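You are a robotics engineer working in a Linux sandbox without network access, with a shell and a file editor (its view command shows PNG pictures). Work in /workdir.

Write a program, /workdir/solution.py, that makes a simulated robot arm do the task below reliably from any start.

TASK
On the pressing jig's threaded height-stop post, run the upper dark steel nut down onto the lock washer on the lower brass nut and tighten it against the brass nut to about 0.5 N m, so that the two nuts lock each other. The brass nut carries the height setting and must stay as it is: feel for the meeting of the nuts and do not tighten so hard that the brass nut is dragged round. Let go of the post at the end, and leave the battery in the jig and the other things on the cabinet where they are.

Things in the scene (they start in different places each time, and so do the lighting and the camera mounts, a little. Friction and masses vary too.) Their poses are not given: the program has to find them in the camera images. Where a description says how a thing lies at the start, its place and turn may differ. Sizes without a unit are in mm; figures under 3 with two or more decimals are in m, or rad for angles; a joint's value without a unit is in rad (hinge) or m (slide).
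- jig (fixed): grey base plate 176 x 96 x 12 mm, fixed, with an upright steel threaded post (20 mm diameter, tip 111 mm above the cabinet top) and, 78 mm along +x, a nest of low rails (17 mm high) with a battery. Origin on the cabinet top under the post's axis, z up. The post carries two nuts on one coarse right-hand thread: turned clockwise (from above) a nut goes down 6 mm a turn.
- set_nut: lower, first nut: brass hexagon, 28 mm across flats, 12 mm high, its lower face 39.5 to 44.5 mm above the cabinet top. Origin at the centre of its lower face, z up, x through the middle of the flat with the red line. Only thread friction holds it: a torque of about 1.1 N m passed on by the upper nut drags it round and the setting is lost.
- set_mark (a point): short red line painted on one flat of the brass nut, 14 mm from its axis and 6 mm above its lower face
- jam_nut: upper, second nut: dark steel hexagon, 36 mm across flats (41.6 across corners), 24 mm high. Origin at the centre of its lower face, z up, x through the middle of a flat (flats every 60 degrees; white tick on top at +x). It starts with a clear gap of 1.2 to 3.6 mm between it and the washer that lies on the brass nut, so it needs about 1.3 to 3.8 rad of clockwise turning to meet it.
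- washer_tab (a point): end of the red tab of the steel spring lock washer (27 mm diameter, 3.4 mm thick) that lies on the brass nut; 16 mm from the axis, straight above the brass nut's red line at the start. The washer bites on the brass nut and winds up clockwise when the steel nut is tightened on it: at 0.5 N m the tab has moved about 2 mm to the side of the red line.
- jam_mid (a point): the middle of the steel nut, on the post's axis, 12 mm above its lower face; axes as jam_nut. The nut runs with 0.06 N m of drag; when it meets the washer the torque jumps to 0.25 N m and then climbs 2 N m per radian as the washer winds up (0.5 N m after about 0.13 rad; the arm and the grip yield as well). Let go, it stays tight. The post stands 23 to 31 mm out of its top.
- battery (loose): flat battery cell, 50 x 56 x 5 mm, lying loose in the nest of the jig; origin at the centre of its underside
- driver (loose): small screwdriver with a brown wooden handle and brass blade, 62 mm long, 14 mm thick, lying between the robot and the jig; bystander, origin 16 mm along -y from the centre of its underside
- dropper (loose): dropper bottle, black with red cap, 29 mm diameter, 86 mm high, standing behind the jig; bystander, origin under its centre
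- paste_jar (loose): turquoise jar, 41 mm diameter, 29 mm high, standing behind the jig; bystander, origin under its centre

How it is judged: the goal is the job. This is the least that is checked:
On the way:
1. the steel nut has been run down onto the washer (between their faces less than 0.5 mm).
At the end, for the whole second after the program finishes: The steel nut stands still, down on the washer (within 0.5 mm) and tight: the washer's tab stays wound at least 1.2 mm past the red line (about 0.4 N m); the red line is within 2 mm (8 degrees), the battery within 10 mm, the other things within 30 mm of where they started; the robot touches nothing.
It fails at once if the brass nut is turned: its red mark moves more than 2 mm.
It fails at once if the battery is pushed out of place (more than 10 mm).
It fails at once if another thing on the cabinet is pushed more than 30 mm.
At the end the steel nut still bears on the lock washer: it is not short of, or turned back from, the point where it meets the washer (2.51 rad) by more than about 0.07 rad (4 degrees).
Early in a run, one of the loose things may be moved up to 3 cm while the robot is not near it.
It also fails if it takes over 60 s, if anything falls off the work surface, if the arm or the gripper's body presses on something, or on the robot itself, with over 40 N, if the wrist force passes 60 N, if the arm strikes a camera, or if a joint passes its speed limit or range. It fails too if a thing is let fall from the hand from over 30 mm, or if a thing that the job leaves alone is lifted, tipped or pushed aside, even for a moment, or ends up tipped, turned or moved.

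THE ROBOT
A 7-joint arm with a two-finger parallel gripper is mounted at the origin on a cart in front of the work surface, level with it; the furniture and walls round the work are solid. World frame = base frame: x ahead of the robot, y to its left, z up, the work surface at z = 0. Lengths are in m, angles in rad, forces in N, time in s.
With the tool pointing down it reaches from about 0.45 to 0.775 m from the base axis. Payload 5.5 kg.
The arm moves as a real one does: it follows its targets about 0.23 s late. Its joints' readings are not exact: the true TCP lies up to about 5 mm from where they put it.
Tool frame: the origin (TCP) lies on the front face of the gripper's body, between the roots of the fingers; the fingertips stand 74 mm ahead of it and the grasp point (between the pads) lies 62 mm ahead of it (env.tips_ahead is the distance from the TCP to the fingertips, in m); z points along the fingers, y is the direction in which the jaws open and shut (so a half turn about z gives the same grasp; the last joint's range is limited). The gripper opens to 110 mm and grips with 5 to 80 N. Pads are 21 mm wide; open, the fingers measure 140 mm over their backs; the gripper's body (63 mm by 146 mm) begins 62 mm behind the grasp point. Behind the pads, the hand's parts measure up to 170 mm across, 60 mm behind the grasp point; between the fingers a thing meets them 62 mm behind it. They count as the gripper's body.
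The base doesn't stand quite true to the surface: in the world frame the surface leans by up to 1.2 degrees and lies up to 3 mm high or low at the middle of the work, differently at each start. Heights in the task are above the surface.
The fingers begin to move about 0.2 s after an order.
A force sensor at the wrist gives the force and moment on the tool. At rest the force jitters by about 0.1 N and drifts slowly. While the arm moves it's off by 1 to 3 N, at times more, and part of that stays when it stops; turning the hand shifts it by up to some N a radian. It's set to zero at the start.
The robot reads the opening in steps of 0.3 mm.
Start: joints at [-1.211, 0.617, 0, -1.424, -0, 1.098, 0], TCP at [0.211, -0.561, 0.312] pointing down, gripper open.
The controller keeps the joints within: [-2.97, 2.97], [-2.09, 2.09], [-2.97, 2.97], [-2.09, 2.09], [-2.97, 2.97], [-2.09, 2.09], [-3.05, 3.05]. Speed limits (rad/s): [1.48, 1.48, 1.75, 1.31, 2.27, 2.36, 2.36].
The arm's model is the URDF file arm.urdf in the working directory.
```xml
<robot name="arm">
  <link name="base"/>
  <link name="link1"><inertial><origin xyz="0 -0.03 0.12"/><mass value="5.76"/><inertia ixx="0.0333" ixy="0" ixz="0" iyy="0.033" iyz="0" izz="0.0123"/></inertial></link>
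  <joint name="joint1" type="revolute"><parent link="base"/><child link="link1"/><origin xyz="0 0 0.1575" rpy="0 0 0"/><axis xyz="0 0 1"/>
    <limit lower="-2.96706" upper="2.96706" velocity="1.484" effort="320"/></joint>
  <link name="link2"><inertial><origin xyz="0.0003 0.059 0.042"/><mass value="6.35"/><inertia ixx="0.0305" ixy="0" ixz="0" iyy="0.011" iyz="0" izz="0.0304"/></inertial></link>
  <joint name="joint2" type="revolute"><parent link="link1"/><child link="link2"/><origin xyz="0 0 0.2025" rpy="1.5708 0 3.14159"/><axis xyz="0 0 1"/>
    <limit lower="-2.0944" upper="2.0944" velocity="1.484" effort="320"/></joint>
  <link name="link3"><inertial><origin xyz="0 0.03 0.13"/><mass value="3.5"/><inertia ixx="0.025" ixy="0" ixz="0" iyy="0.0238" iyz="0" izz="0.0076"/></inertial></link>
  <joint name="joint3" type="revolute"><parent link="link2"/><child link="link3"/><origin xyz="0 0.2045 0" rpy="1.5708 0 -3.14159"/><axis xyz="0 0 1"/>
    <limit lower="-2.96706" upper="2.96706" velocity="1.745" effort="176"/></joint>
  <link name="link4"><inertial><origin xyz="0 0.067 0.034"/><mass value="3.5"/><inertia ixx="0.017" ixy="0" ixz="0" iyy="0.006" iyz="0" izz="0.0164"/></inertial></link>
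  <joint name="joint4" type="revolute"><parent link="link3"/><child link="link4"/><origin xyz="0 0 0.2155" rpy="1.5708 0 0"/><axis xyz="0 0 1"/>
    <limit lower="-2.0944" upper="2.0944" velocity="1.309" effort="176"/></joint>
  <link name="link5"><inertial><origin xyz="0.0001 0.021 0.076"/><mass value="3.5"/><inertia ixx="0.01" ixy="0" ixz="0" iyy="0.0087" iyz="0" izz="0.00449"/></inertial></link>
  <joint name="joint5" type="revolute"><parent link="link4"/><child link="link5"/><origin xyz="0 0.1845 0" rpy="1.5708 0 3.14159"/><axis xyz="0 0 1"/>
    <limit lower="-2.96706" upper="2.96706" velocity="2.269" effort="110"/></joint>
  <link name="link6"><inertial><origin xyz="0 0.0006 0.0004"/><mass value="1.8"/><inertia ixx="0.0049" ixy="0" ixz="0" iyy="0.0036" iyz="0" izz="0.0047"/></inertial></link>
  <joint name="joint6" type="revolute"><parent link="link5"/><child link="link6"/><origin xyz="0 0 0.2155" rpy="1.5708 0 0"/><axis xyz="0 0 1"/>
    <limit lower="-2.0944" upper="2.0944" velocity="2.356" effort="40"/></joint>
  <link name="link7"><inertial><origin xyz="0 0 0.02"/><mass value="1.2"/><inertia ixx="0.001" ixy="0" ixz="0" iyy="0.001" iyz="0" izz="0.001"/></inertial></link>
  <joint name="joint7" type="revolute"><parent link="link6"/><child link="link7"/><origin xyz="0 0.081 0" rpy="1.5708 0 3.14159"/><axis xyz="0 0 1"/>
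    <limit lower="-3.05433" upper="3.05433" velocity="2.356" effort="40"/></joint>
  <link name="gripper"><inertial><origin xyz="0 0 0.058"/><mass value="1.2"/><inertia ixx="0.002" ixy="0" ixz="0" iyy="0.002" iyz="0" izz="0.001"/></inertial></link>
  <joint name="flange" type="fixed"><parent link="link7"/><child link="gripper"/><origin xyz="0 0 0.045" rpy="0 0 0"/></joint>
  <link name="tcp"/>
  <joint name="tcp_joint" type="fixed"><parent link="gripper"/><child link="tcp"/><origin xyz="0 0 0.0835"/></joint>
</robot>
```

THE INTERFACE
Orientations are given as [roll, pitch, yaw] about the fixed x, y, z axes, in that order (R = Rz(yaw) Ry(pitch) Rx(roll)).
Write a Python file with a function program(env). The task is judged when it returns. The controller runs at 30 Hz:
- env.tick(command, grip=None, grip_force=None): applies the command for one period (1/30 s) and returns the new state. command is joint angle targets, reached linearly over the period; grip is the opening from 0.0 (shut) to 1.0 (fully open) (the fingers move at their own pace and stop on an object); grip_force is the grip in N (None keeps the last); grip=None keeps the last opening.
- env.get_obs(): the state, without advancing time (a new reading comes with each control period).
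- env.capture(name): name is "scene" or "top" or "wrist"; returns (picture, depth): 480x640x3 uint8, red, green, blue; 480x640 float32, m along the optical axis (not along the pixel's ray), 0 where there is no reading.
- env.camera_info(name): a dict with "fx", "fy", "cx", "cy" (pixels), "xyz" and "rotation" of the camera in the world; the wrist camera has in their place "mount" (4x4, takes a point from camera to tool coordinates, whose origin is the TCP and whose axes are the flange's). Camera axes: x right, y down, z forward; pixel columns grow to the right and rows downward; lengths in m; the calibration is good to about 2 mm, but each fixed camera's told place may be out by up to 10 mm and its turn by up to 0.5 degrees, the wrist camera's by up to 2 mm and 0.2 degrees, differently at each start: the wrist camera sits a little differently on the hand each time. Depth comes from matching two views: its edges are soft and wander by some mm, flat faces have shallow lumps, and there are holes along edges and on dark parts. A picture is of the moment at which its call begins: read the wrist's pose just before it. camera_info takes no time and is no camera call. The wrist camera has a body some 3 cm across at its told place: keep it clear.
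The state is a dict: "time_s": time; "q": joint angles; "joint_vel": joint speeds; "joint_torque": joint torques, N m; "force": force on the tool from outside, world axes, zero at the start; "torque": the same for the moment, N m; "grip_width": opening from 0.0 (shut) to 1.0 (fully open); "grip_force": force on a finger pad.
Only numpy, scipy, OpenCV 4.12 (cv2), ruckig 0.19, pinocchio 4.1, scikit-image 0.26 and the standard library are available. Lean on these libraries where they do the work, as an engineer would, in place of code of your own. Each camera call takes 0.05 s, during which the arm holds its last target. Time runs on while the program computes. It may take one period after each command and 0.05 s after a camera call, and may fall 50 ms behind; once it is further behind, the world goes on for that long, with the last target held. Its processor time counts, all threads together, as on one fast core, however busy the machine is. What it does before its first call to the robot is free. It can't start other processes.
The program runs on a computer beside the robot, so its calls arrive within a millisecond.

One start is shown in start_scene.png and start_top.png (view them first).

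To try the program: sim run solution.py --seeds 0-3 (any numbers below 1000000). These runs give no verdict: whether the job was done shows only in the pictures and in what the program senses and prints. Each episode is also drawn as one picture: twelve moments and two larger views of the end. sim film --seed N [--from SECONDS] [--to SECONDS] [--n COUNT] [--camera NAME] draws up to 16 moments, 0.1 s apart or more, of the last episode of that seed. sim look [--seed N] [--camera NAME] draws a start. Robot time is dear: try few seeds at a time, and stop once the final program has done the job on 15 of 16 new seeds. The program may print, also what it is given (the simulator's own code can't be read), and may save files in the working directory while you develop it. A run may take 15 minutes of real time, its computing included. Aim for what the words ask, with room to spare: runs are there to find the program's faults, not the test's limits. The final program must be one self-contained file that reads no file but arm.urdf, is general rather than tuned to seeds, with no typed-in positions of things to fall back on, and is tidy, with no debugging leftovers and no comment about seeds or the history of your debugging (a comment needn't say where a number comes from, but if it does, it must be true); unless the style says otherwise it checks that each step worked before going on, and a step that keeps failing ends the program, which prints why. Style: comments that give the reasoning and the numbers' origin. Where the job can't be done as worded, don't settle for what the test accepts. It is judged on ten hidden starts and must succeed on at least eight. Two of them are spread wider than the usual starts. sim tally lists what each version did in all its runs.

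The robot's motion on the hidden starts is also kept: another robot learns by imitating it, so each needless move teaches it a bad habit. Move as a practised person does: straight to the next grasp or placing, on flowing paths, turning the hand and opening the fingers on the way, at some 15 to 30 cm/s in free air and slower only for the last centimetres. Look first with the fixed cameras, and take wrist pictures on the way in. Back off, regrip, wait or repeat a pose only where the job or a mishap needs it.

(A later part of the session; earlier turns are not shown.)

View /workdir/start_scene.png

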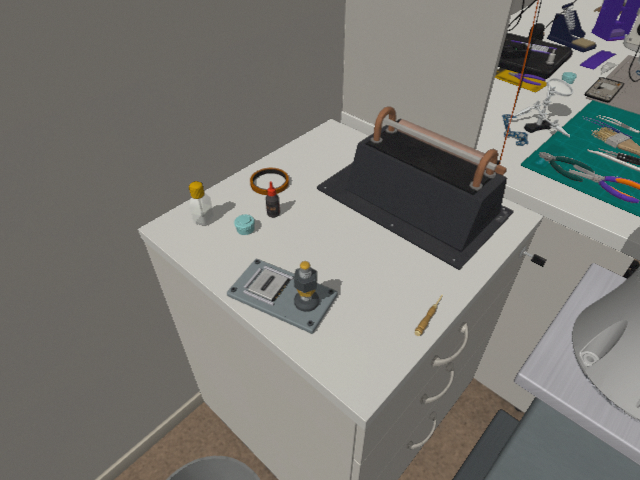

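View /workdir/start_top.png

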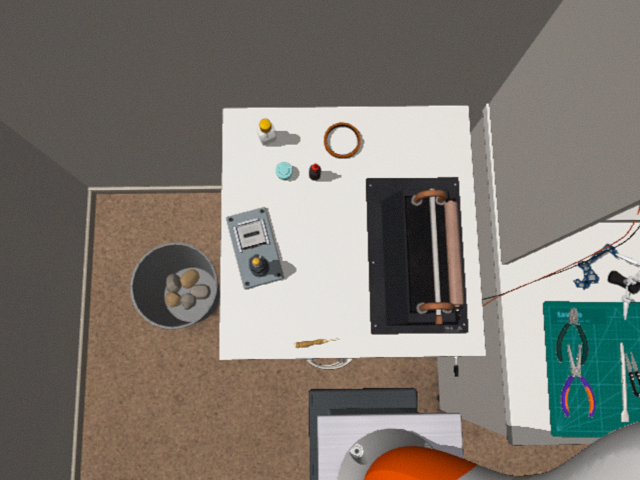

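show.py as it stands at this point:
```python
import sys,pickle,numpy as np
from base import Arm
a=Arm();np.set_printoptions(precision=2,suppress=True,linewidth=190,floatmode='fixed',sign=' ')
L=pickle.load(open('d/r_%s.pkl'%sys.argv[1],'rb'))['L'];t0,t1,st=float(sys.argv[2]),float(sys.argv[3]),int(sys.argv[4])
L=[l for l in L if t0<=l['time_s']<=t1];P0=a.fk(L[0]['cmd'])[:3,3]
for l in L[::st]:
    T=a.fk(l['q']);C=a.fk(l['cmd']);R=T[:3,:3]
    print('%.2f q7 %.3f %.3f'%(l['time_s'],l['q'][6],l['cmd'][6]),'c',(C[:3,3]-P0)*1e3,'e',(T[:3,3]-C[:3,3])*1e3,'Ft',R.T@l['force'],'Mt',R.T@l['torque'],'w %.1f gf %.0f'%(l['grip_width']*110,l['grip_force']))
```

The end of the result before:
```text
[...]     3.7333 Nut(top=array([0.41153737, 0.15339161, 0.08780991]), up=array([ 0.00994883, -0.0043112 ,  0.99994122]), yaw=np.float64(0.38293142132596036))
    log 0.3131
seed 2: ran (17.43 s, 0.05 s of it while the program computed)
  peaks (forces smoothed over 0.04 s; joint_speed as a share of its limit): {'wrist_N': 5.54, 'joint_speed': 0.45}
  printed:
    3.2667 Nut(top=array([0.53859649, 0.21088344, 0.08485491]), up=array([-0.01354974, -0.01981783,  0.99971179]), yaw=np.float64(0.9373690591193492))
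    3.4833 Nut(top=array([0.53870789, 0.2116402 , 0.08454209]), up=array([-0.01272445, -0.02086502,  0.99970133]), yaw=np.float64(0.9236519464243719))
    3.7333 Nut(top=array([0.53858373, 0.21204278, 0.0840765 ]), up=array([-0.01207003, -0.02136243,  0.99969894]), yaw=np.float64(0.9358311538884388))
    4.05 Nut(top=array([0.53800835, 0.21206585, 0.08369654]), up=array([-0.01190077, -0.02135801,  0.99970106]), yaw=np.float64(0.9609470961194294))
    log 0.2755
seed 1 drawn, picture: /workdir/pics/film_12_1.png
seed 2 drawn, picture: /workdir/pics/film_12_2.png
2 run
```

```bash
cd /workdir; python show.py 0.3131 4.6 16 3; echo;  python show.py 0.2755 5 17 5
```

View /workdir/pics/film_12_1.png

```text
4.62 q7 -1.617 -1.617 c [ 0.00  0.00  0.00] e [  0.10   0.07  15.55] Ft [-0.69 -0.22 -0.50] Mt [ 0.01  0.00  0.01] w 60.0 gf 0
4.72 q7 -1.617 -1.617 c [-0.00 -0.00 -2.63] e [  0.08   0.05  11.06] Ft [-0.32 -0.24  0.39] Mt [ 0.02 -0.01 -0.00] w 60.0 gf 0
4.82 q7 -1.617 -1.617 c [-0.00 -0.00 -2.96] e [ 0.04  0.02  6.05] Ft [-0.89 -0.11  0.53] Mt [ 0.02 -0.00  0.00] w 60.0 gf 0
4.92 q7 -1.617 -1.617 c [-0.00 -0.00 -2.96] e [-0.00  0.00  2.91] Ft [-0.83  0.18  0.29] Mt [ 0.02  0.00  0.01] w 60.0 gf 0
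5.02 q7 -1.617 -1.617 c [-0.00 -0.00 -2.96] e [-0.01  0.00  1.34] Ft [-0.39  0.25 -0.26] Mt [ 0.02 -0.00  0.00] w 60.0 gf 0
5.12 q7 -1.617 -1.617 c [-0.00 -0.00 -2.96] e [-0.01 -0.00  0.60] Ft [-0.69 -0.01 -0.31] Mt [ 0.03 -0.00  0.00] w 60.0 gf 0
5.22 q7 -1.617 -1.617 c [-0.00 -0.00 -2.96] e [-0.00 -0.01  0.26] Ft [-0.92 -0.13 -0.27] Mt [ 0.01 -0.00  0.00] w 60.0 gf 0
5.32 q7 -1.617 -1.617 c [-0.00 -0.00 -2.96] e [-0.00  0.00  0.12] Ft [-0.87 -0.05 -0.54] Mt [ 0.02  0.01  0.00] w 60.0 gf 0
5.42 q7 -1.617 -1.617 c [-0.00 -0.00 -2.96] e [ 0.00  0.00  0.05] Ft [-0.86 -0.14 -0.34] Mt [ 0.03 -0.00  0.00] w 45.9 gf 0
5.52 q7 -1.617 -1.617 c [ 0.12  0.05 -2.96] e [ 0.71  0.29  0.24] Ft [ -1.35 -11.76   3.29] Mt [ 2.29 -0.12  0.04] w 36.0 gf 12
5.62 q7 -1.617 -1.617 c [ 0.21  0.10 -2.99] e [ 0.64  0.26  0.26] Ft [ -1.51 -10.83   2.39] Mt [ 2.11 -0.13  0.04] w 36.0 gf 12
5.72 q7 -1.617 -1.617 c [ 0.30  0.14 -3.02] e [ 0.58  0.24  0.27] Ft [-1.53 -9.81  1.06] Mt [ 1.91 -0.12  0.04] w 36.0 gf 12
5.82 q7 -1.617 -1.617 c [ 0.38  0.18 -3.02] e [ 0.54  0.22  0.26] Ft [-1.45 -8.96 -0.28] Mt [ 1.74 -0.12  0.04] w 36.0 gf 12
5.92 q7 -1.617 -1.617 c [ 0.44  0.21 -3.02] e [ 0.51  0.21  0.24] Ft [-1.44 -8.09 -1.44] Mt [ 1.57 -0.13  0.04] w 36.0 gf 12
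6.02 q7 -1.617 -1.617 c [ 0.51  0.25 -3.01] e [ 0.48  0.20  0.22] Ft [-1.59 -7.48 -2.15] Mt [ 1.43 -0.13  0.05] w 36.0 gf 12
6.12 q7 -1.617 -1.617 c [ 0.56  0.28 -2.99] e [ 0.45  0.19  0.19] Ft [-1.59 -6.89 -2.61] Mt [ 1.31 -0.12  0.05] w 36.0 gf 12
6.22 q7 -1.617 -1.617 c [ 0.61  0.30 -2.97] e [ 0.43  0.18  0.17] Ft [-1.67 -6.29 -2.94] Mt [ 1.22 -0.15  0.06] w 35.7 gf 40
6.32 q7 -1.617 -1.617 c [ 0.66  0.33 -2.95] e [ 0.40  0.17  0.16] Ft [-1.64 -5.80 -2.61] Mt [ 1.14 -0.15  0.06] w 35.7 gf 40
6.42 q7 -1.617 -1.617 c [ 0.70  0.36 -2.93] e [ 0.38  0.17  0.14] Ft [-1.61 -5.51 -2.51] Mt [ 1.07 -0.15  0.05] w 35.7 gf 40
6.52 q7 -1.617 -1.617 c [ 0.74  0.38 -2.91] e [ 0.36  0.15  0.13] Ft [-1.51 -5.15 -2.17] Mt [ 1.00 -0.12  0.06] w 35.7 gf 40
6.62 q7 -1.617 -1.617 c [ 0.78  0.40 -2.90] e [ 0.34  0.14  0.12] Ft [-1.46 -4.97 -1.78] Mt [ 0.96 -0.11  0.05] w 35.7 gf 40
6.72 q7 -1.617 -1.617 c [ 0.81  0.42 -2.89] e [ 0.32  0.13  0.12] Ft [-1.36 -4.72 -1.56] Mt [ 0.90 -0.10  0.06] w 35.7 gf 40
6.82 q7 -1.617 -1.617 c [ 0.84  0.44 -2.88] e [ 0.31  0.12  0.11] Ft [-1.34 -4.55 -1.23] Mt [ 0.86 -0.07  0.05] w 35.7 gf 40
6.92 q7 -1.617 -1.611 c [ 0.88  0.46 -2.88] e [ 0.29  0.11  0.11] Ft [-1.39 -4.23 -1.19] Mt [ 0.82 -0.07  0.06] w 35.7 gf 40
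7.02 q7 -1.614 -1.586 c [ 0.90  0.47 -2.89] e [ 0.27  0.11  0.13] Ft [-1.16 -4.15 -1.36] Mt [ 0.75 -0.08 -0.06] w 35.7 gf 40
7.12 q7 -1.602 -1.542 c [ 0.93  0.49 -2.93] e [ 0.26  0.10  0.16] Ft [-1.83 -3.64 -1.39] Mt [ 0.71 -0.07 -0.06] w 35.7 gf 40
7.22 q7 -1.577 -1.492 c [ 0.95  0.50 -2.97] e [ 0.24  0.10  0.17] Ft [-1.28 -3.58 -0.77] Mt [ 0.66 -0.09 -0.07] w 35.7 gf 40
7.32 q7 -1.540 -1.442 c [ 0.98  0.51 -3.01] e [ 0.23  0.10  0.18] Ft [-0.93 -2.67 -1.13] Mt [ 0.60 -0.13 -0.05] w 35.7 gf 40
7.42 q7 -1.497 -1.392 c [ 0.99  0.52 -3.06] e [ 0.22  0.10  0.19] Ft [-1.32 -2.91 -0.97] Mt [ 0.56 -0.15 -0.05] w 35.7 gf 40
7.52 q7 -1.450 -1.342 c [ 1.01  0.53 -3.10] e [ 0.21  0.10  0.18] Ft [-1.82 -2.50 -1.40] Mt [ 0.52 -0.20 -0.06] w 35.7 gf 40
7.62 q7 -1.401 -1.292 c [ 1.02  0.54 -3.14] e [ 0.20  0.10  0.18] Ft [-1.87 -2.25 -0.26] Mt [ 0.49 -0.25 -0.06] w 35.7 gf 40
7.72 q7 -1.351 -1.242 c [ 1.04  0.55 -3.18] e [ 0.19  0.10  0.18] Ft [-2.02 -2.81 -1.33] Mt [ 0.46 -0.28 -0.07] w 35.7 gf 40
7.82 q7 -1.302 -1.192 c [ 1.06  0.55 -3.22] e [ 0.18  0.10  0.17] Ft [-2.52 -1.66 -1.91] Mt [ 0.42 -0.33 -0.06] w 35.7 gf 40
7.92 q7 -1.252 -1.142 c [ 1.07  0.57 -3.27] e [ 0.17  0.09  0.17] Ft [-1.90 -1.35 -1.12] Mt [ 0.36 -0.35 -0.06] w 35.7 gf 40
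8.02 q7 -1.202 -1.092 c [ 1.08  0.58 -3.31] e [ 0.15  0.10  0.16] Ft [-3.08 -1.66 -1.31] Mt [ 0.32 -0.38 -0.06] w 35.7 gf 40
8.12 q7 -1.152 -1.042 c [ 1.10  0.59 -3.35] e [ 0.14  0.09  0.16] Ft [-2.97 -1.66 -0.81] Mt [ 0.26 -0.40 -0.05] w 35.7 gf 40
8.22 q7 -1.102 -0.992 c [ 1.11  0.60 -3.40] e [ 0.13  0.09  0.16] Ft [-3.38 -1.35  0.30] Mt [ 0.22 -0.43 -0.05] w 35.7 gf 40
8.32 q7 -1.052 -0.942 c [ 1.12  0.62 -3.44] e [ 0.12  0.09  0.16] Ft [-2.27 -0.50 -0.66] Mt [ 0.16 -0.43 -0.05] w 35.7 gf 40
8.42 q7 -1.002 -0.892 c [ 1.12  0.63 -3.49] e [ 0.11  0.09  0.15] Ft [-2.90 -0.74 -1.32] Mt [ 0.12 -0.44 -0.04] w 35.7 gf 40
8.52 q7 -0.952 -0.842 c [ 1.14  0.64 -3.53] e [ 0.11  0.09  0.16] Ft [-2.80  0.10 -0.67] Mt [ 0.06 -0.44 -0.05] w 35.7 gf 40
8.62 q7 -0.902 -0.792 c [ 1.14  0.65 -3.58] e [ 0.10  0.09  0.15] Ft [-3.44 -0.03  0.00] Mt [ 0.02 -0.45 -0.04] w 35.7 gf 40
8.72 q7 -0.852 -0.742 c [ 1.15  0.67 -3.63] e [ 0.09  0.09  0.15] Ft [-2.54  0.16 -0.30] Mt [-0.03 -0.44 -0.05] w 35.7 gf 40
8.82 q7 -0.802 -0.692 c [ 1.16  0.68 -3.67] e [ 0.08  0.09  0.15] Ft [-2.30 -0.01 -0.86] Mt [-0.07 -0.44 -0.05] w 35.7 gf 40
8.92 q7 -0.752 -0.642 c [ 1.16  0.68 -3.72] e [ 0.08  0.09  0.15] Ft [-2.32  1.49 -0.55] Mt [-0.11 -0.43 -0.05] w 35.7 gf 40
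9.02 q7 -0.702 -0.592 c [ 1.16  0.69 -3.77] e [ 0.08  0.10  0.15] Ft [-2.07  0.56 -0.00] Mt [-0.15 -0.43 -0.06] w 35.7 gf 40
9.12 q7 -0.652 -0.542 c [ 1.17  0.70 -3.81] e [ 0.07  0.10  0.14] Ft [-2.18  0.94 -1.02] Mt [-0.19 -0.42 -0.05] w 35.7 gf 40
9.22 q7 -0.602 -0.492 c [ 1.18  0.71 -3.86] e [ 0.07  0.10  0.14] Ft [-2.76  0.89 -1.36] Mt [-0.24 -0.42 -0.04] w 35.7 gf 40
9.32 q7 -0.552 -0.442 c [ 1.18  0.73 -3.90] e [ 0.05  0.10  0.14] Ft [-2.77  1.44 -0.37] Mt [-0.26 -0.42 -0.04] w 35.7 gf 40
9.42 q7 -0.502 -0.392 c [ 1.19  0.74 -3.95] e [ 0.06  0.10  0.14] Ft [-2.43  1.89 -0.15] Mt [-0.30 -0.41 -0.06] w 35.7 gf 40
9.52 q7 -0.452 -0.342 c [ 1.19  0.75 -3.99] e [ 0.06  0.10  0.14] Ft [-2.19  1.77 -0.66] Mt [-0.33 -0.39 -0.05] w 35.7 gf 40
9.62 q7 -0.402 -0.292 c [ 1.19  0.77 -4.04] e [ 0.05  0.09  0.13] Ft [-1.93  2.08 -0.94] Mt [-0.36 -0.39 -0.05] w 35.7 gf 40
9.72 q7 -0.352 -0.242 c [ 1.20  0.78 -4.08] e [ 0.05  0.10  0.13] Ft [-2.23  1.75 -0.83] Mt [-0.38 -0.36 -0.05] w 35.7 gf 40
9.82 q7 -0.302 -0.192 c [ 1.20  0.79 -4.13] e [ 0.05  0.10  0.13] Ft [-2.22  1.51 -1.06] Mt [-0.39 -0.35 -0.04] w 35.7 gf 40
9.92 q7 -0.252 -0.142 c [ 1.20  0.80 -4.17] e [ 0.04  0.10  0.13] Ft [-1.68  2.47  0.10] Mt [-0.41 -0.35 -0.05] w 35.7 gf 40
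10.02 q7 -0.202 -0.092 c [ 1.21  0.81 -4.22] e [ 0.05  0.10  0.13] Ft [-2.07  2.40  0.21] Mt [-0.44 -0.32 -0.05] w 35.7 gf 40
10.12 q7 -0.152 -0.042 c [ 1.22  0.82 -4.27] e [ 0.04  0.10  0.13] Ft [-1.81  1.76 -0.70] Mt [-0.46 -0.31 -0.04] w 35.7 gf 40
10.22 q7 -0.102 0.008 c [ 1.22  0.83 -4.31] e [ 0.04  0.10  0.13] Ft [-1.75  1.36 -0.68] Mt [-0.47 -0.29 -0.05] w 35.7 gf 40
10.32 q7 -0.052 0.058 c [ 1.23  0.84 -4.36] e [ 0.04  0.10  0.13] Ft [-1.91  1.46 -0.09] Mt [-0.49 -0.27 -0.05] w 35.7 gf 40
10.42 q7 -0.002 0.108 c [ 1.23  0.85 -4.41] e [ 0.04  0.11  0.13] Ft [-1.10  2.38  0.16] Mt [-0.52 -0.24 -0.05] w 35.7 gf 40
10.52 q7 0.048 0.158 c [ 1.24  0.86 -4.45] e [ 0.04  0.11  0.13] Ft [-1.52  1.76  0.29] Mt [-0.52 -0.23 -0.04] w 35.7 gf 40
10.62 q7 0.098 0.208 c [ 1.24  0.87 -4.51] e [ 0.04  0.11  0.13] Ft [-1.86  2.21  0.69] Mt [-0.54 -0.21 -0.05] w 35.7 gf 40
10.72 q7 0.148 0.258 c [ 1.25  0.88 -4.56] e [ 0.04  0.11  0.13] Ft [-0.61  2.26 -0.31] Mt [-0.56 -0.18 -0.05] w 35.7 gf 40
10.82 q7 0.198 0.308 c [ 1.25  0.89 -4.61] e [ 0.04  0.11  0.14] Ft [-0.39  3.35 -0.08] Mt [-0.56 -0.16 -0.04] w 35.7 gf 40
10.92 q7 0.248 0.358 c [ 1.26  0.91 -4.66] e [ 0.05  0.10  0.14] Ft [-1.15  3.04 -0.45] Mt [-0.56 -0.14 -0.04] w 35.7 gf 40
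11.02 q7 0.298 0.391 c [ 1.26  0.92 -4.68] e [ 0.05  0.11  0.12] Ft [-0.42  2.28 -1.37] Mt [-0.51 -0.13 -0.27] w 35.7 gf 40
11.12 q7 0.341 0.391 c [ 1.26  0.93 -4.67] e [ 0.07  0.11  0.09] Ft [-0.51  2.15 -2.55] Mt [-0.47 -0.08 -0.35] w 35.7 gf 40
11.22 q7 0.367 0.391 c [ 1.27  0.94 -4.66] e [ 0.07  0.11  0.07] Ft [-0.17  2.08 -3.24] Mt [-0.43 -0.05 -0.41] w 35.7 gf 40
11.32 q7 0.380 0.391 c [ 1.27  0.95 -4.64] e [ 0.07  0.11  0.05] Ft [-0.09  2.14 -3.03] Mt [-0.41 -0.05 -0.44] w 35.7 gf 40
11.42 q7 0.386 0.391 c [ 1.28  0.96 -4.62] e [ 0.06  0.10  0.03] Ft [-0.30  1.64 -2.51] Mt [-0.38 -0.04 -0.45] w 35.7 gf 40
11.52 q7 0.389 0.391 c [ 1.28  0.96 -4.61] e [ 0.05  0.11  0.03] Ft [-0.28  1.26 -2.34] Mt [-0.36 -0.03 -0.45] w 35.7 gf 40
11.62 q7 0.390 0.391 c [ 1.28  0.96 -4.59] e [ 0.04  0.10  0.02] Ft [-0.06  1.36 -1.89] Mt [-0.35 -0.03 -0.46] w 35.7 gf 40
11.72 q7 0.391 0.391 c [ 1.29  0.97 -4.59] e [ 0.04  0.10  0.02] Ft [-0.28  1.18 -1.64] Mt [-0.35 -0.04 -0.45] w 35.7 gf 40
11.82 q7 0.391 0.391 c [ 1.29  0.97 -4.59] e [ 0.04  0.10  0.02] Ft [-0.31  1.29 -1.10] Mt [-0.35 -0.04 -0.46] w 35.7 gf 40
11.92 q7 0.391 0.396 c [ 1.29  0.97 -4.59] e [ 0.03  0.10  0.03] Ft [-0.23  1.37 -0.95] Mt [-0.35 -0.06 -0.46] w 35.7 gf 40
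12.02 q7 0.393 0.401 c [ 1.29  0.97 -4.59] e [ 0.04  0.10  0.04] Ft [-0.63  1.15 -0.86] Mt [-0.34 -0.07 -0.47] w 35.7 gf 40
12.12 q7 0.396 0.406 c [ 1.29  0.97 -4.60] e [ 0.03  0.10  0.04] Ft [-0.40  1.32 -0.94] Mt [-0.35 -0.06 -0.48] w 35.7 gf 40
12.22 q7 0.401 0.411 c [ 1.29  0.97 -4.60] e [ 0.04  0.10  0.04] Ft [-0.50  1.34 -1.30] Mt [-0.34 -0.05 -0.47] w 35.7 gf 40
12.32 q7 0.405 0.416 c [ 1.29  0.97 -4.60] e [ 0.04  0.10  0.04] Ft [-0.25  1.16 -1.22] Mt [-0.34 -0.05 -0.48] w 35.7 gf 40
12.42 q7 0.410 0.421 c [ 1.29  0.97 -4.61] e [ 0.04  0.10  0.04] Ft [-0.07  1.05 -1.70] Mt [-0.34 -0.05 -0.49] w 35.7 gf 40
12.52 q7 0.415 0.423 c [ 1.30  0.98 -4.60] e [ 0.04  0.10  0.04] Ft [ 0.13  1.38 -2.10] Mt [-0.33 -0.04 -0.50] w 35.7 gf 40
12.62 q7 0.419 0.423 c [ 1.30  0.98 -4.59] e [ 0.04  0.10  0.03] Ft [-0.12  1.42 -1.95] Mt [-0.33 -0.03 -0.51] w 35.7 gf 40
12.72 q7 0.421 0.423 c [ 1.30  0.98 -4.59] e [ 0.03  0.10  0.03] Ft [ 0.15  1.34 -1.86] Mt [-0.32 -0.04 -0.51] w 35.7 gf 40
12.82 q7 0.422 0.423 c [ 1.30  0.98 -4.58] e [ 0.03  0.09  0.02] Ft [-0.00  1.45 -1.52] Mt [-0.32 -0.05 -0.51] w 35.7 gf 40
12.92 q7 0.422 0.423 c [ 1.30  0.99 -4.58] e [ 0.03  0.09  0.02] Ft [ 0.05  1.44 -1.41] Mt [-0.33 -0.05 -0.51] w 35.7 gf 40
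13.02 q7 0.422 0.423 c [ 1.30  0.99 -4.58] e [ 0.03  0.09  0.02] Ft [-0.04  1.33 -1.16] Mt [-0.32 -0.05 -0.51] w 35.7 gf 40
13.12 q7 0.423 0.423 c [ 1.31  0.99 -4.57] e [ 0.03  0.09  0.02] Ft [-0.11  1.41 -1.03] Mt [-0.32 -0.06 -0.51] w 35.7 gf 40
13.22 q7 0.423 0.423 c [ 1.31  0.99 -4.57] e [ 0.03  0.10  0.02] Ft [-0.15  1.28 -1.06] Mt [-0.32 -0.06 -0.51] w 35.7 gf 40
13.32 q7 0.423 0.423 c [ 1.31  0.99 -4.57] e [ 0.03  0.09  0.02] Ft [-0.02  1.41 -0.96] Mt [-0.32 -0.07 -0.51] w 35.7 gf 40
13.42 q7 0.423 0.423 c [ 1.31  0.99 -4.57] e [ 0.00  0.01  0.00] Ft [-0.08  0.39 -0.58] Mt [-0.02 -0.01  0.01] w 54.8 gf 0
13.52 q7 0.423 0.423 c [ 1.31  0.99 -4.57] e [ 0.00 -0.00 -0.00] Ft [-0.10  0.58 -0.59] Mt [-0.01 -0.01  0.01] w 59.5 gf 0
13.62 q7 0.423 0.423 c [ 1.31  0.99 -4.57] e [ 0.00 -0.00 -0.00] Ft [-0.13  0.46 -0.45] Mt [-0.02 -0.01  0.01] w 60.0 gf 0
13.72 q7 0.423 0.423 c [ 1.31  0.99 -4.57] e [ 0.00  0.00 -0.00] Ft [-0.00  0.35 -0.44] Mt [-0.02 -0.01  0.01] w 60.0 gf 0
13.82 q7 0.423 0.423 c [ 1.31  0.99 -4.57] e [ 0.00 -0.00 -0.00] Ft [-0.14  0.51 -0.44] Mt [-0.02 -0.01  0.01] w 60.0 gf 0
13.92 q7 0.423 0.423 c [ 1.33  0.98 -2.18] e [-0.03  0.01 -2.34] Ft [-0.07  0.50 -0.39] Mt [-0.02 -0.01  0.00] w 60.0 gf 0
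14.02 q7 0.423 0.423 c [ 1.39  0.95  4.28] e [-0.10  0.02 -7.86] Ft [-0.32  0.15  0.49] Mt [-0.02 -0.03  0.02] w 60.0 gf 0
14.12 q7 0.423 0.423 c [  1.49   0.91  13.76] e [ -0.17   0.04 -14.13] Ft [-0.54  0.46  0.77] Mt [-0.02 -0.02  0.01] w 60.0 gf 0
14.22 q7 0.423 0.423 c [  1.60   0.86  25.18] e [ -0.19   0.08 -19.57] Ft [-0.17  0.18  0.09] Mt [-0.01 -0.02  0.01] w 60.0 gf 0
14.32 q7 0.423 0.423 c [  1.72   0.81  37.49] e [ -0.16   0.13 -23.38] Ft [ 0.07  0.85  0.35] Mt [-0.01 -0.02  0.01] w 60.0 gf 0
14.42 q7 0.423 0.423 c [  1.84   0.76  49.62] e [ -0.09   0.17 -25.18] Ft [ 0.21  0.55  0.89] Mt [-0.02 -0.02  0.01] w 60.0 gf 0
14.52 q7 0.423 0.423 c [  1.95   0.71  60.52] e [ -0.02   0.20 -24.78] Ft [ 0.55  1.34  0.15] Mt [-0.02 -0.02  0.02] w 60.0 gf 0
14.62 q7 0.423 0.423 c [  2.04   0.67  69.11] e [  0.04   0.20 -22.11] Ft [-0.33  1.22 -0.11] Mt [-0.02 -0.02  0.01] w 60.0 gf 0
14.72 q7 0.423 0.423 c [  2.09   0.65  74.33] e [  0.09   0.17 -17.13] Ft [-0.12  0.44 -0.72] Mt [-0.02 -0.02  0.00] w 60.0 gf 0

5.00 q7 -2.160 -2.160 c [ 0.00  0.00  0.00] e [  0.08   0.03  12.26] Ft [-0.41  0.67  1.96] Mt [-0.02 -0.00 -0.01] w 60.0 gf 0
5.17 q7 -2.160 -2.160 c [ 0.00  0.00 -0.63] e [-0.00 -0.00  4.39] Ft [-0.03  0.63  0.71] Mt [-0.02 -0.00  0.00] w 60.0 gf 0
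5.33 q7 -2.160 -2.160 c [ 0.00  0.00 -0.63] e [-0.01 -0.01  1.22] Ft [-0.22  0.26  0.22] Mt [-0.03 -0.01  0.00] w 60.0 gf 0
5.50 q7 -2.160 -2.160 c [ 0.00  0.00 -0.63] e [-0.01 -0.00  0.32] Ft [-0.54  0.53 -0.34] Mt [-0.02  0.00  0.01] w 60.0 gf 0
5.67 q7 -2.160 -2.160 c [ 0.00  0.00 -0.63] e [-0.00 -0.00  0.08] Ft [-0.29  0.40 -0.21] Mt [-0.02  0.01  0.01] w 60.0 gf 0
5.83 q7 -2.160 -2.160 c [-0.01 -0.01 -0.62] e [-0.07 -0.10  0.00] Ft [-0.83  2.80 -3.10] Mt [-0.53 -0.11 -0.04] w 35.7 gf 12
6.00 q7 -2.160 -2.160 c [-0.03 -0.04 -0.58] e [-0.06 -0.08 -0.03] Ft [-0.69  2.63 -2.80] Mt [-0.50 -0.07 -0.03] w 35.7 gf 12
6.17 q7 -2.160 -2.160 c [-0.05 -0.06 -0.56] e [-0.05 -0.08 -0.04] Ft [-0.51  2.35 -2.03] Mt [-0.43 -0.04 -0.03] w 35.7 gf 12
6.33 q7 -2.160 -2.160 c [-0.06 -0.07 -0.54] e [-0.05 -0.08 -0.05] Ft [-0.25  2.06 -1.23] Mt [-0.38 -0.00 -0.04] w 35.7 gf 12
6.50 q7 -2.160 -2.160 c [-0.07 -0.09 -0.54] e [-0.06 -0.09 -0.05] Ft [-0.18  2.17 -0.87] Mt [-0.37  0.02 -0.04] w 35.7 gf 40
6.67 q7 -2.160 -2.160 c [-0.07 -0.10 -0.53] e [-0.05 -0.09 -0.05] Ft [-0.11  2.00 -0.56] Mt [-0.35  0.04 -0.04] w 35.7 gf 40
6.83 q7 -2.160 -2.160 c [-0.08 -0.11 -0.53] e [-0.05 -0.09 -0.04] Ft [-0.05  1.81 -0.41] Mt [-0.32  0.06 -0.05] w 35.7 gf 40
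7.00 q7 -2.160 -2.160 c [-0.08 -0.12 -0.53] e [-0.05 -0.08 -0.04] Ft [ 0.04  1.69 -0.26] Mt [-0.30  0.07 -0.04] w 35.7 gf 40
7.17 q7 -2.160 -2.160 c [-0.08 -0.13 -0.53] e [-0.04 -0.09 -0.04] Ft [ 0.10  1.68 -0.15] Mt [-0.29  0.07 -0.04] w 35.7 gf 40
7.33 q7 -2.157 -2.129 c [-0.09 -0.14 -0.56] e [-0.05 -0.08 -0.01] Ft [-0.07  1.64  0.08] Mt [-0.29  0.07 -0.07] w 35.7 gf 40
7.50 q7 -2.130 -2.052 c [-0.09 -0.15 -0.64] e [-0.05 -0.09  0.03] Ft [ 0.24  1.54  0.14] Mt [-0.32  0.08 -0.07] w 35.7 gf 40
7.67 q7 -2.069 -1.968 c [-0.09 -0.16 -0.72] e [-0.07 -0.10  0.05] Ft [ 0.69  1.84 -0.21] Mt [-0.40  0.10 -0.06] w 35.7 gf 40
7.83 q7 -1.993 -1.885 c [-0.10 -0.18 -0.80] e [-0.08 -0.12  0.06] Ft [ 0.98  3.65 -0.49] Mt [-0.49  0.12 -0.06] w 35.7 gf 40
8.00 q7 -1.911 -1.802 c [-0.12 -0.21 -0.87] e [-0.09 -0.12  0.04] Ft [ 0.66  2.94 -1.67] Mt [-0.57  0.14 -0.06] w 35.7 gf 40
8.17 q7 -1.828 -1.718 c [-0.13 -0.23 -0.93] e [-0.11 -0.13  0.03] Ft [ 1.42  3.51 -1.09] Mt [-0.62  0.17 -0.07] w 35.7 gf 40
8.33 q7 -1.745 -1.635 c [-0.15 -0.26 -1.00] e [-0.13 -0.14  0.02] Ft [ 0.95  3.24 -1.15] Mt [-0.66  0.21 -0.07] w 35.7 gf 40
8.50 q7 -1.662 -1.552 c [-0.17 -0.30 -1.08] e [-0.16 -0.13  0.01] Ft [ 2.07  3.55 -0.82] Mt [-0.69  0.24 -0.08] w 35.7 gf 40
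8.67 q7 -1.578 -1.468 c [-0.19 -0.33 -1.15] e [-0.18 -0.13  0.01] Ft [ 1.10  3.31 -1.00] Mt [-0.74  0.27 -0.07] w 35.7 gf 40
8.83 q7 -1.495 -1.385 c [-0.22 -0.36 -1.23] e [-0.20 -0.12  0.00] Ft [ 1.84  4.40 -1.48] Mt [-0.77  0.28 -0.07] w 35.7 gf 40
9.00 q7 -1.412 -1.302 c [-0.26 -0.39 -1.29] e [-0.21 -0.12 -0.01] Ft [ 1.17  4.90 -1.41] Mt [-0.79  0.31 -0.07] w 35.7 gf 40
9.17 q7 -1.328 -1.218 c [-0.30 -0.42 -1.36] e [-0.23 -0.10 -0.02] Ft [ 2.69  4.11 -0.58] Mt [-0.81  0.33 -0.07] w 35.7 gf 40
9.33 q7 -1.245 -1.135 c [-0.34 -0.45 -1.44] e [-0.24 -0.09 -0.02] Ft [ 1.77  3.77 -1.17] Mt [-0.82  0.36 -0.07] w 35.7 gf 40
9.50 q7 -1.162 -1.052 c [-0.38 -0.46 -1.51] e [-0.26 -0.08 -0.03] Ft [ 2.55  4.45 -0.65] Mt [-0.83  0.37 -0.07] w 35.7 gf 40
9.67 q7 -1.078 -0.968 c [-0.43 -0.49 -1.58] e [-0.27 -0.06 -0.04] Ft [ 1.53  3.98 -1.14] Mt [-0.84  0.40 -0.06] w 35.7 gf 40
9.83 q7 -0.995 -0.885 c [-0.48 -0.51 -1.66] e [-0.29 -0.04 -0.04] Ft [ 1.91  4.12 -0.28] Mt [-0.85  0.41 -0.06] w 35.7 gf 40
10.00 q7 -0.912 -0.802 c [-0.53 -0.52 -1.73] e [-0.29 -0.02 -0.04] Ft [ 2.10  4.99 -1.42] Mt [-0.86  0.42 -0.07] w 35.7 gf 40
10.17 q7 -0.828 -0.718 c [-0.59 -0.53 -1.81] e [-0.30 -0.00 -0.04] Ft [ 2.32  4.11 -0.60] Mt [-0.87  0.43 -0.06] w 35.7 gf 40
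10.33 q7 -0.745 -0.635 c [-0.65 -0.54 -1.89] e [-0.31  0.03 -0.04] Ft [ 2.16  4.02  0.15] Mt [-0.87  0.44 -0.06] w 35.7 gf 40
10.50 q7 -0.662 -0.552 c [-0.71 -0.53 -1.97] e [-0.31  0.05 -0.04] Ft [ 2.28  4.98 -0.31] Mt [-0.90  0.42 -0.07] w 35.7 gf 40
10.67 q7 -0.578 -0.468 c [-0.77 -0.52 -2.05] e [-0.32  0.07 -0.03] Ft [ 1.47  4.66  0.53] Mt [-0.93  0.44 -0.05] w 35.7 gf 40
10.83 q7 -0.495 -0.385 c [-0.82 -0.50 -2.14] e [-0.33  0.10 -0.03] Ft [ 3.08  4.67 -0.39] Mt [-0.97  0.44 -0.07] w 35.7 gf 40
11.00 q7 -0.412 -0.302 c [-0.89 -0.48 -2.22] e [-0.33  0.12 -0.03] Ft [ 2.47  4.77  0.02] Mt [-0.97  0.47 -0.06] w 35.7 gf 40
11.17 q7 -0.328 -0.218 c [-0.95 -0.45 -2.30] e [-0.31  0.13 -0.03] Ft [ 2.38  5.60  0.01] Mt [-0.96  0.50 -0.04] w 35.7 gf 40
11.33 q7 -0.245 -0.135 c [-1.01 -0.41 -2.38] e [-0.31  0.14 -0.02] Ft [ 3.61  4.88  0.69] Mt [-0.94  0.51 -0.05] w 35.7 gf 40
11.50 q7 -0.162 -0.052 c [-1.07 -0.38 -2.46] e [-0.30  0.16 -0.01] Ft [ 2.86  4.82  0.88] Mt [-0.91  0.54 -0.06] w 35.7 gf 40
11.67 q7 -0.078 0.032 c [-1.12 -0.34 -2.56] e [-0.29  0.17 -0.00] Ft [ 2.52  4.71  1.08] Mt [-0.89  0.55 -0.06] w 35.7 gf 40
11.83 q7 0.005 0.115 c [-1.17 -0.29 -2.65] e [-0.28  0.18  0.00] Ft [ 2.83  3.90  0.01] Mt [-0.88  0.60 -0.05] w 35.7 gf 40
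12.00 q7 0.088 0.198 c [-1.22 -0.25 -2.73] e [-0.27  0.19  0.01] Ft [ 3.02  4.08 -0.17] Mt [-0.86  0.60 -0.05] w 35.7 gf 40
12.17 q7 0.172 0.282 c [-1.26 -0.20 -2.82] e [-0.26  0.21  0.02] Ft [ 2.49  4.98  1.84] Mt [-0.84  0.63 -0.05] w 35.7 gf 40
12.33 q7 0.252 0.315 c [-1.29 -0.16 -2.86] e [-0.25  0.23  0.01] Ft [ 2.92  3.86 -1.13] Mt [-0.76  0.71 -0.32] w 35.7 gf 40
12.50 q7 0.296 0.315 c [-1.33 -0.11 -2.84] e [-0.22  0.23 -0.03] Ft [ 3.41  2.88 -1.46] Mt [-0.67  0.74 -0.40] w 35.7 gf 40
12.67 q7 0.310 0.315 c [-1.37 -0.07 -2.82] e [-0.20  0.22 -0.04] Ft [ 3.41  2.89 -1.52] Mt [-0.60  0.67 -0.43] w 35.7 gf 40
12.83 q7 0.313 0.315 c [-1.41 -0.04 -2.81] e [-0.19  0.20 -0.05] Ft [ 3.01  2.84 -1.15] Mt [-0.54  0.60 -0.45] w 35.7 gf 40
13.00 q7 0.314 0.315 c [-1.43 -0.01 -2.80] e [-0.17  0.19 -0.05] Ft [ 2.61  2.34 -0.53] Mt [-0.49  0.53 -0.45] w 35.7 gf 40
13.17 q7 0.315 0.320 c [-1.46  0.01 -2.80] e [-0.16  0.17 -0.04] Ft [ 2.36  2.18 -0.46] Mt [-0.44  0.47 -0.44] w 35.7 gf 40
13.33 q7 0.319 0.328 c [-1.48  0.03 -2.81] e [-0.15  0.16 -0.03] Ft [ 2.24  2.11 -0.10] Mt [-0.41  0.43 -0.46] w 35.7 gf 40
13.50 q7 0.326 0.337 c [-1.49  0.05 -2.82] e [-0.15  0.15 -0.03] Ft [ 2.10  1.79 -0.28] Mt [-0.37  0.40 -0.47] w 35.7 gf 40
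13.67 q7 0.334 0.345 c [-1.51  0.07 -2.83] e [-0.14  0.15 -0.02] Ft [ 1.82  1.73 -0.38] Mt [-0.35  0.39 -0.49] w 35.7 gf 40
13.83 q7 0.342 0.352 c [-1.52  0.08 -2.83] e [-0.14  0.15 -0.02] Ft [ 1.64  1.57 -0.34] Mt [-0.31  0.38 -0.49] w 35.7 gf 40
14.00 q7 0.348 0.352 c [-1.53  0.09 -2.83] e [-0.13  0.15 -0.02] Ft [ 1.66  1.48 -0.28] Mt [-0.29  0.37 -0.51] w 35.7 gf 40
14.17 q7 0.350 0.352 c [-1.54  0.10 -2.83] e [-0.13  0.14 -0.02] Ft [ 1.35  1.52 -0.38] Mt [-0.27  0.36 -0.52] w 35.7 gf 40
14.33 q7 0.351 0.352 c [-1.54  0.11 -2.83] e [-0.12  0.14 -0.02] Ft [ 1.40  1.63 -0.34] Mt [-0.26  0.34 -0.52] w 35.7 gf 40
14.50 q7 0.351 0.352 c [-1.55  0.12 -2.83] e [-0.12  0.13 -0.02] Ft [ 1.39  1.33 -0.24] Mt [-0.25  0.33 -0.51] w 35.7 gf 40
14.67 q7 0.351 0.352 c [-1.55  0.12 -2.83] e [-0.12  0.14 -0.02] Ft [ 1.20  1.52 -0.30] Mt [-0.22  0.32 -0.51] w 35.7 gf 40
14.83 q7 0.352 0.352 c [-1.55  0.12 -2.83] e [-0.00  0.00  0.00] Ft [-0.23 -0.04  0.28] Mt [ 0.02  0.02  0.01] w 58.7 gf 0
15.00 q7 0.352 0.352 c [-1.55  0.12 -2.83] e [-0.00 -0.00 -0.00] Ft [-0.27  0.06  0.25] Mt [ 0.02  0.01 -0.00] w 60.0 gf 0
15.17 q7 0.352 0.352 c [-1.55  0.12 -2.83] e [ 0.00  0.00  0.00] Ft [-0.19  0.02  0.31] Mt [ 0.02  0.02 -0.00] w 60.0 gf 0
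15.33 q7 0.352 0.352 c [-1.62 -0.02  3.48] e [ 0.05  0.11 -5.84] Ft [-0.02  0.36  0.44] Mt [ 0.03  0.01 -0.00] w 60.0 gf 0
15.50 q7 0.352 0.352 c [-1.81 -0.35 19.14] e [  0.16   0.30 -16.11] Ft [ 0.45  0.48  0.45] Mt [ 0.01  0.00 -0.00] w 60.0 gf 0
15.67 q7 0.352 0.352 c [-2.05 -0.78 39.22] e [  0.32   0.52 -23.39] Ft [-0.66  0.63  0.50] Mt [ 0.01  0.01  0.01] w 60.0 gf 0
15.83 q7 0.352 0.352 c [-2.28 -1.20 58.82] e [  0.45   0.60 -25.15] Ft [ 0.22  0.59 -0.39] Mt [ 0.02  0.01 -0.00] w 60.0 gf 0
16.00 q7 0.352 0.352 c [-2.45 -1.50 73.00] e [  0.46   0.53 -20.67] Ft [ 0.15 -1.05 -0.42] Mt [ 0.02  0.01  0.00] w 60.0 gf 0
```

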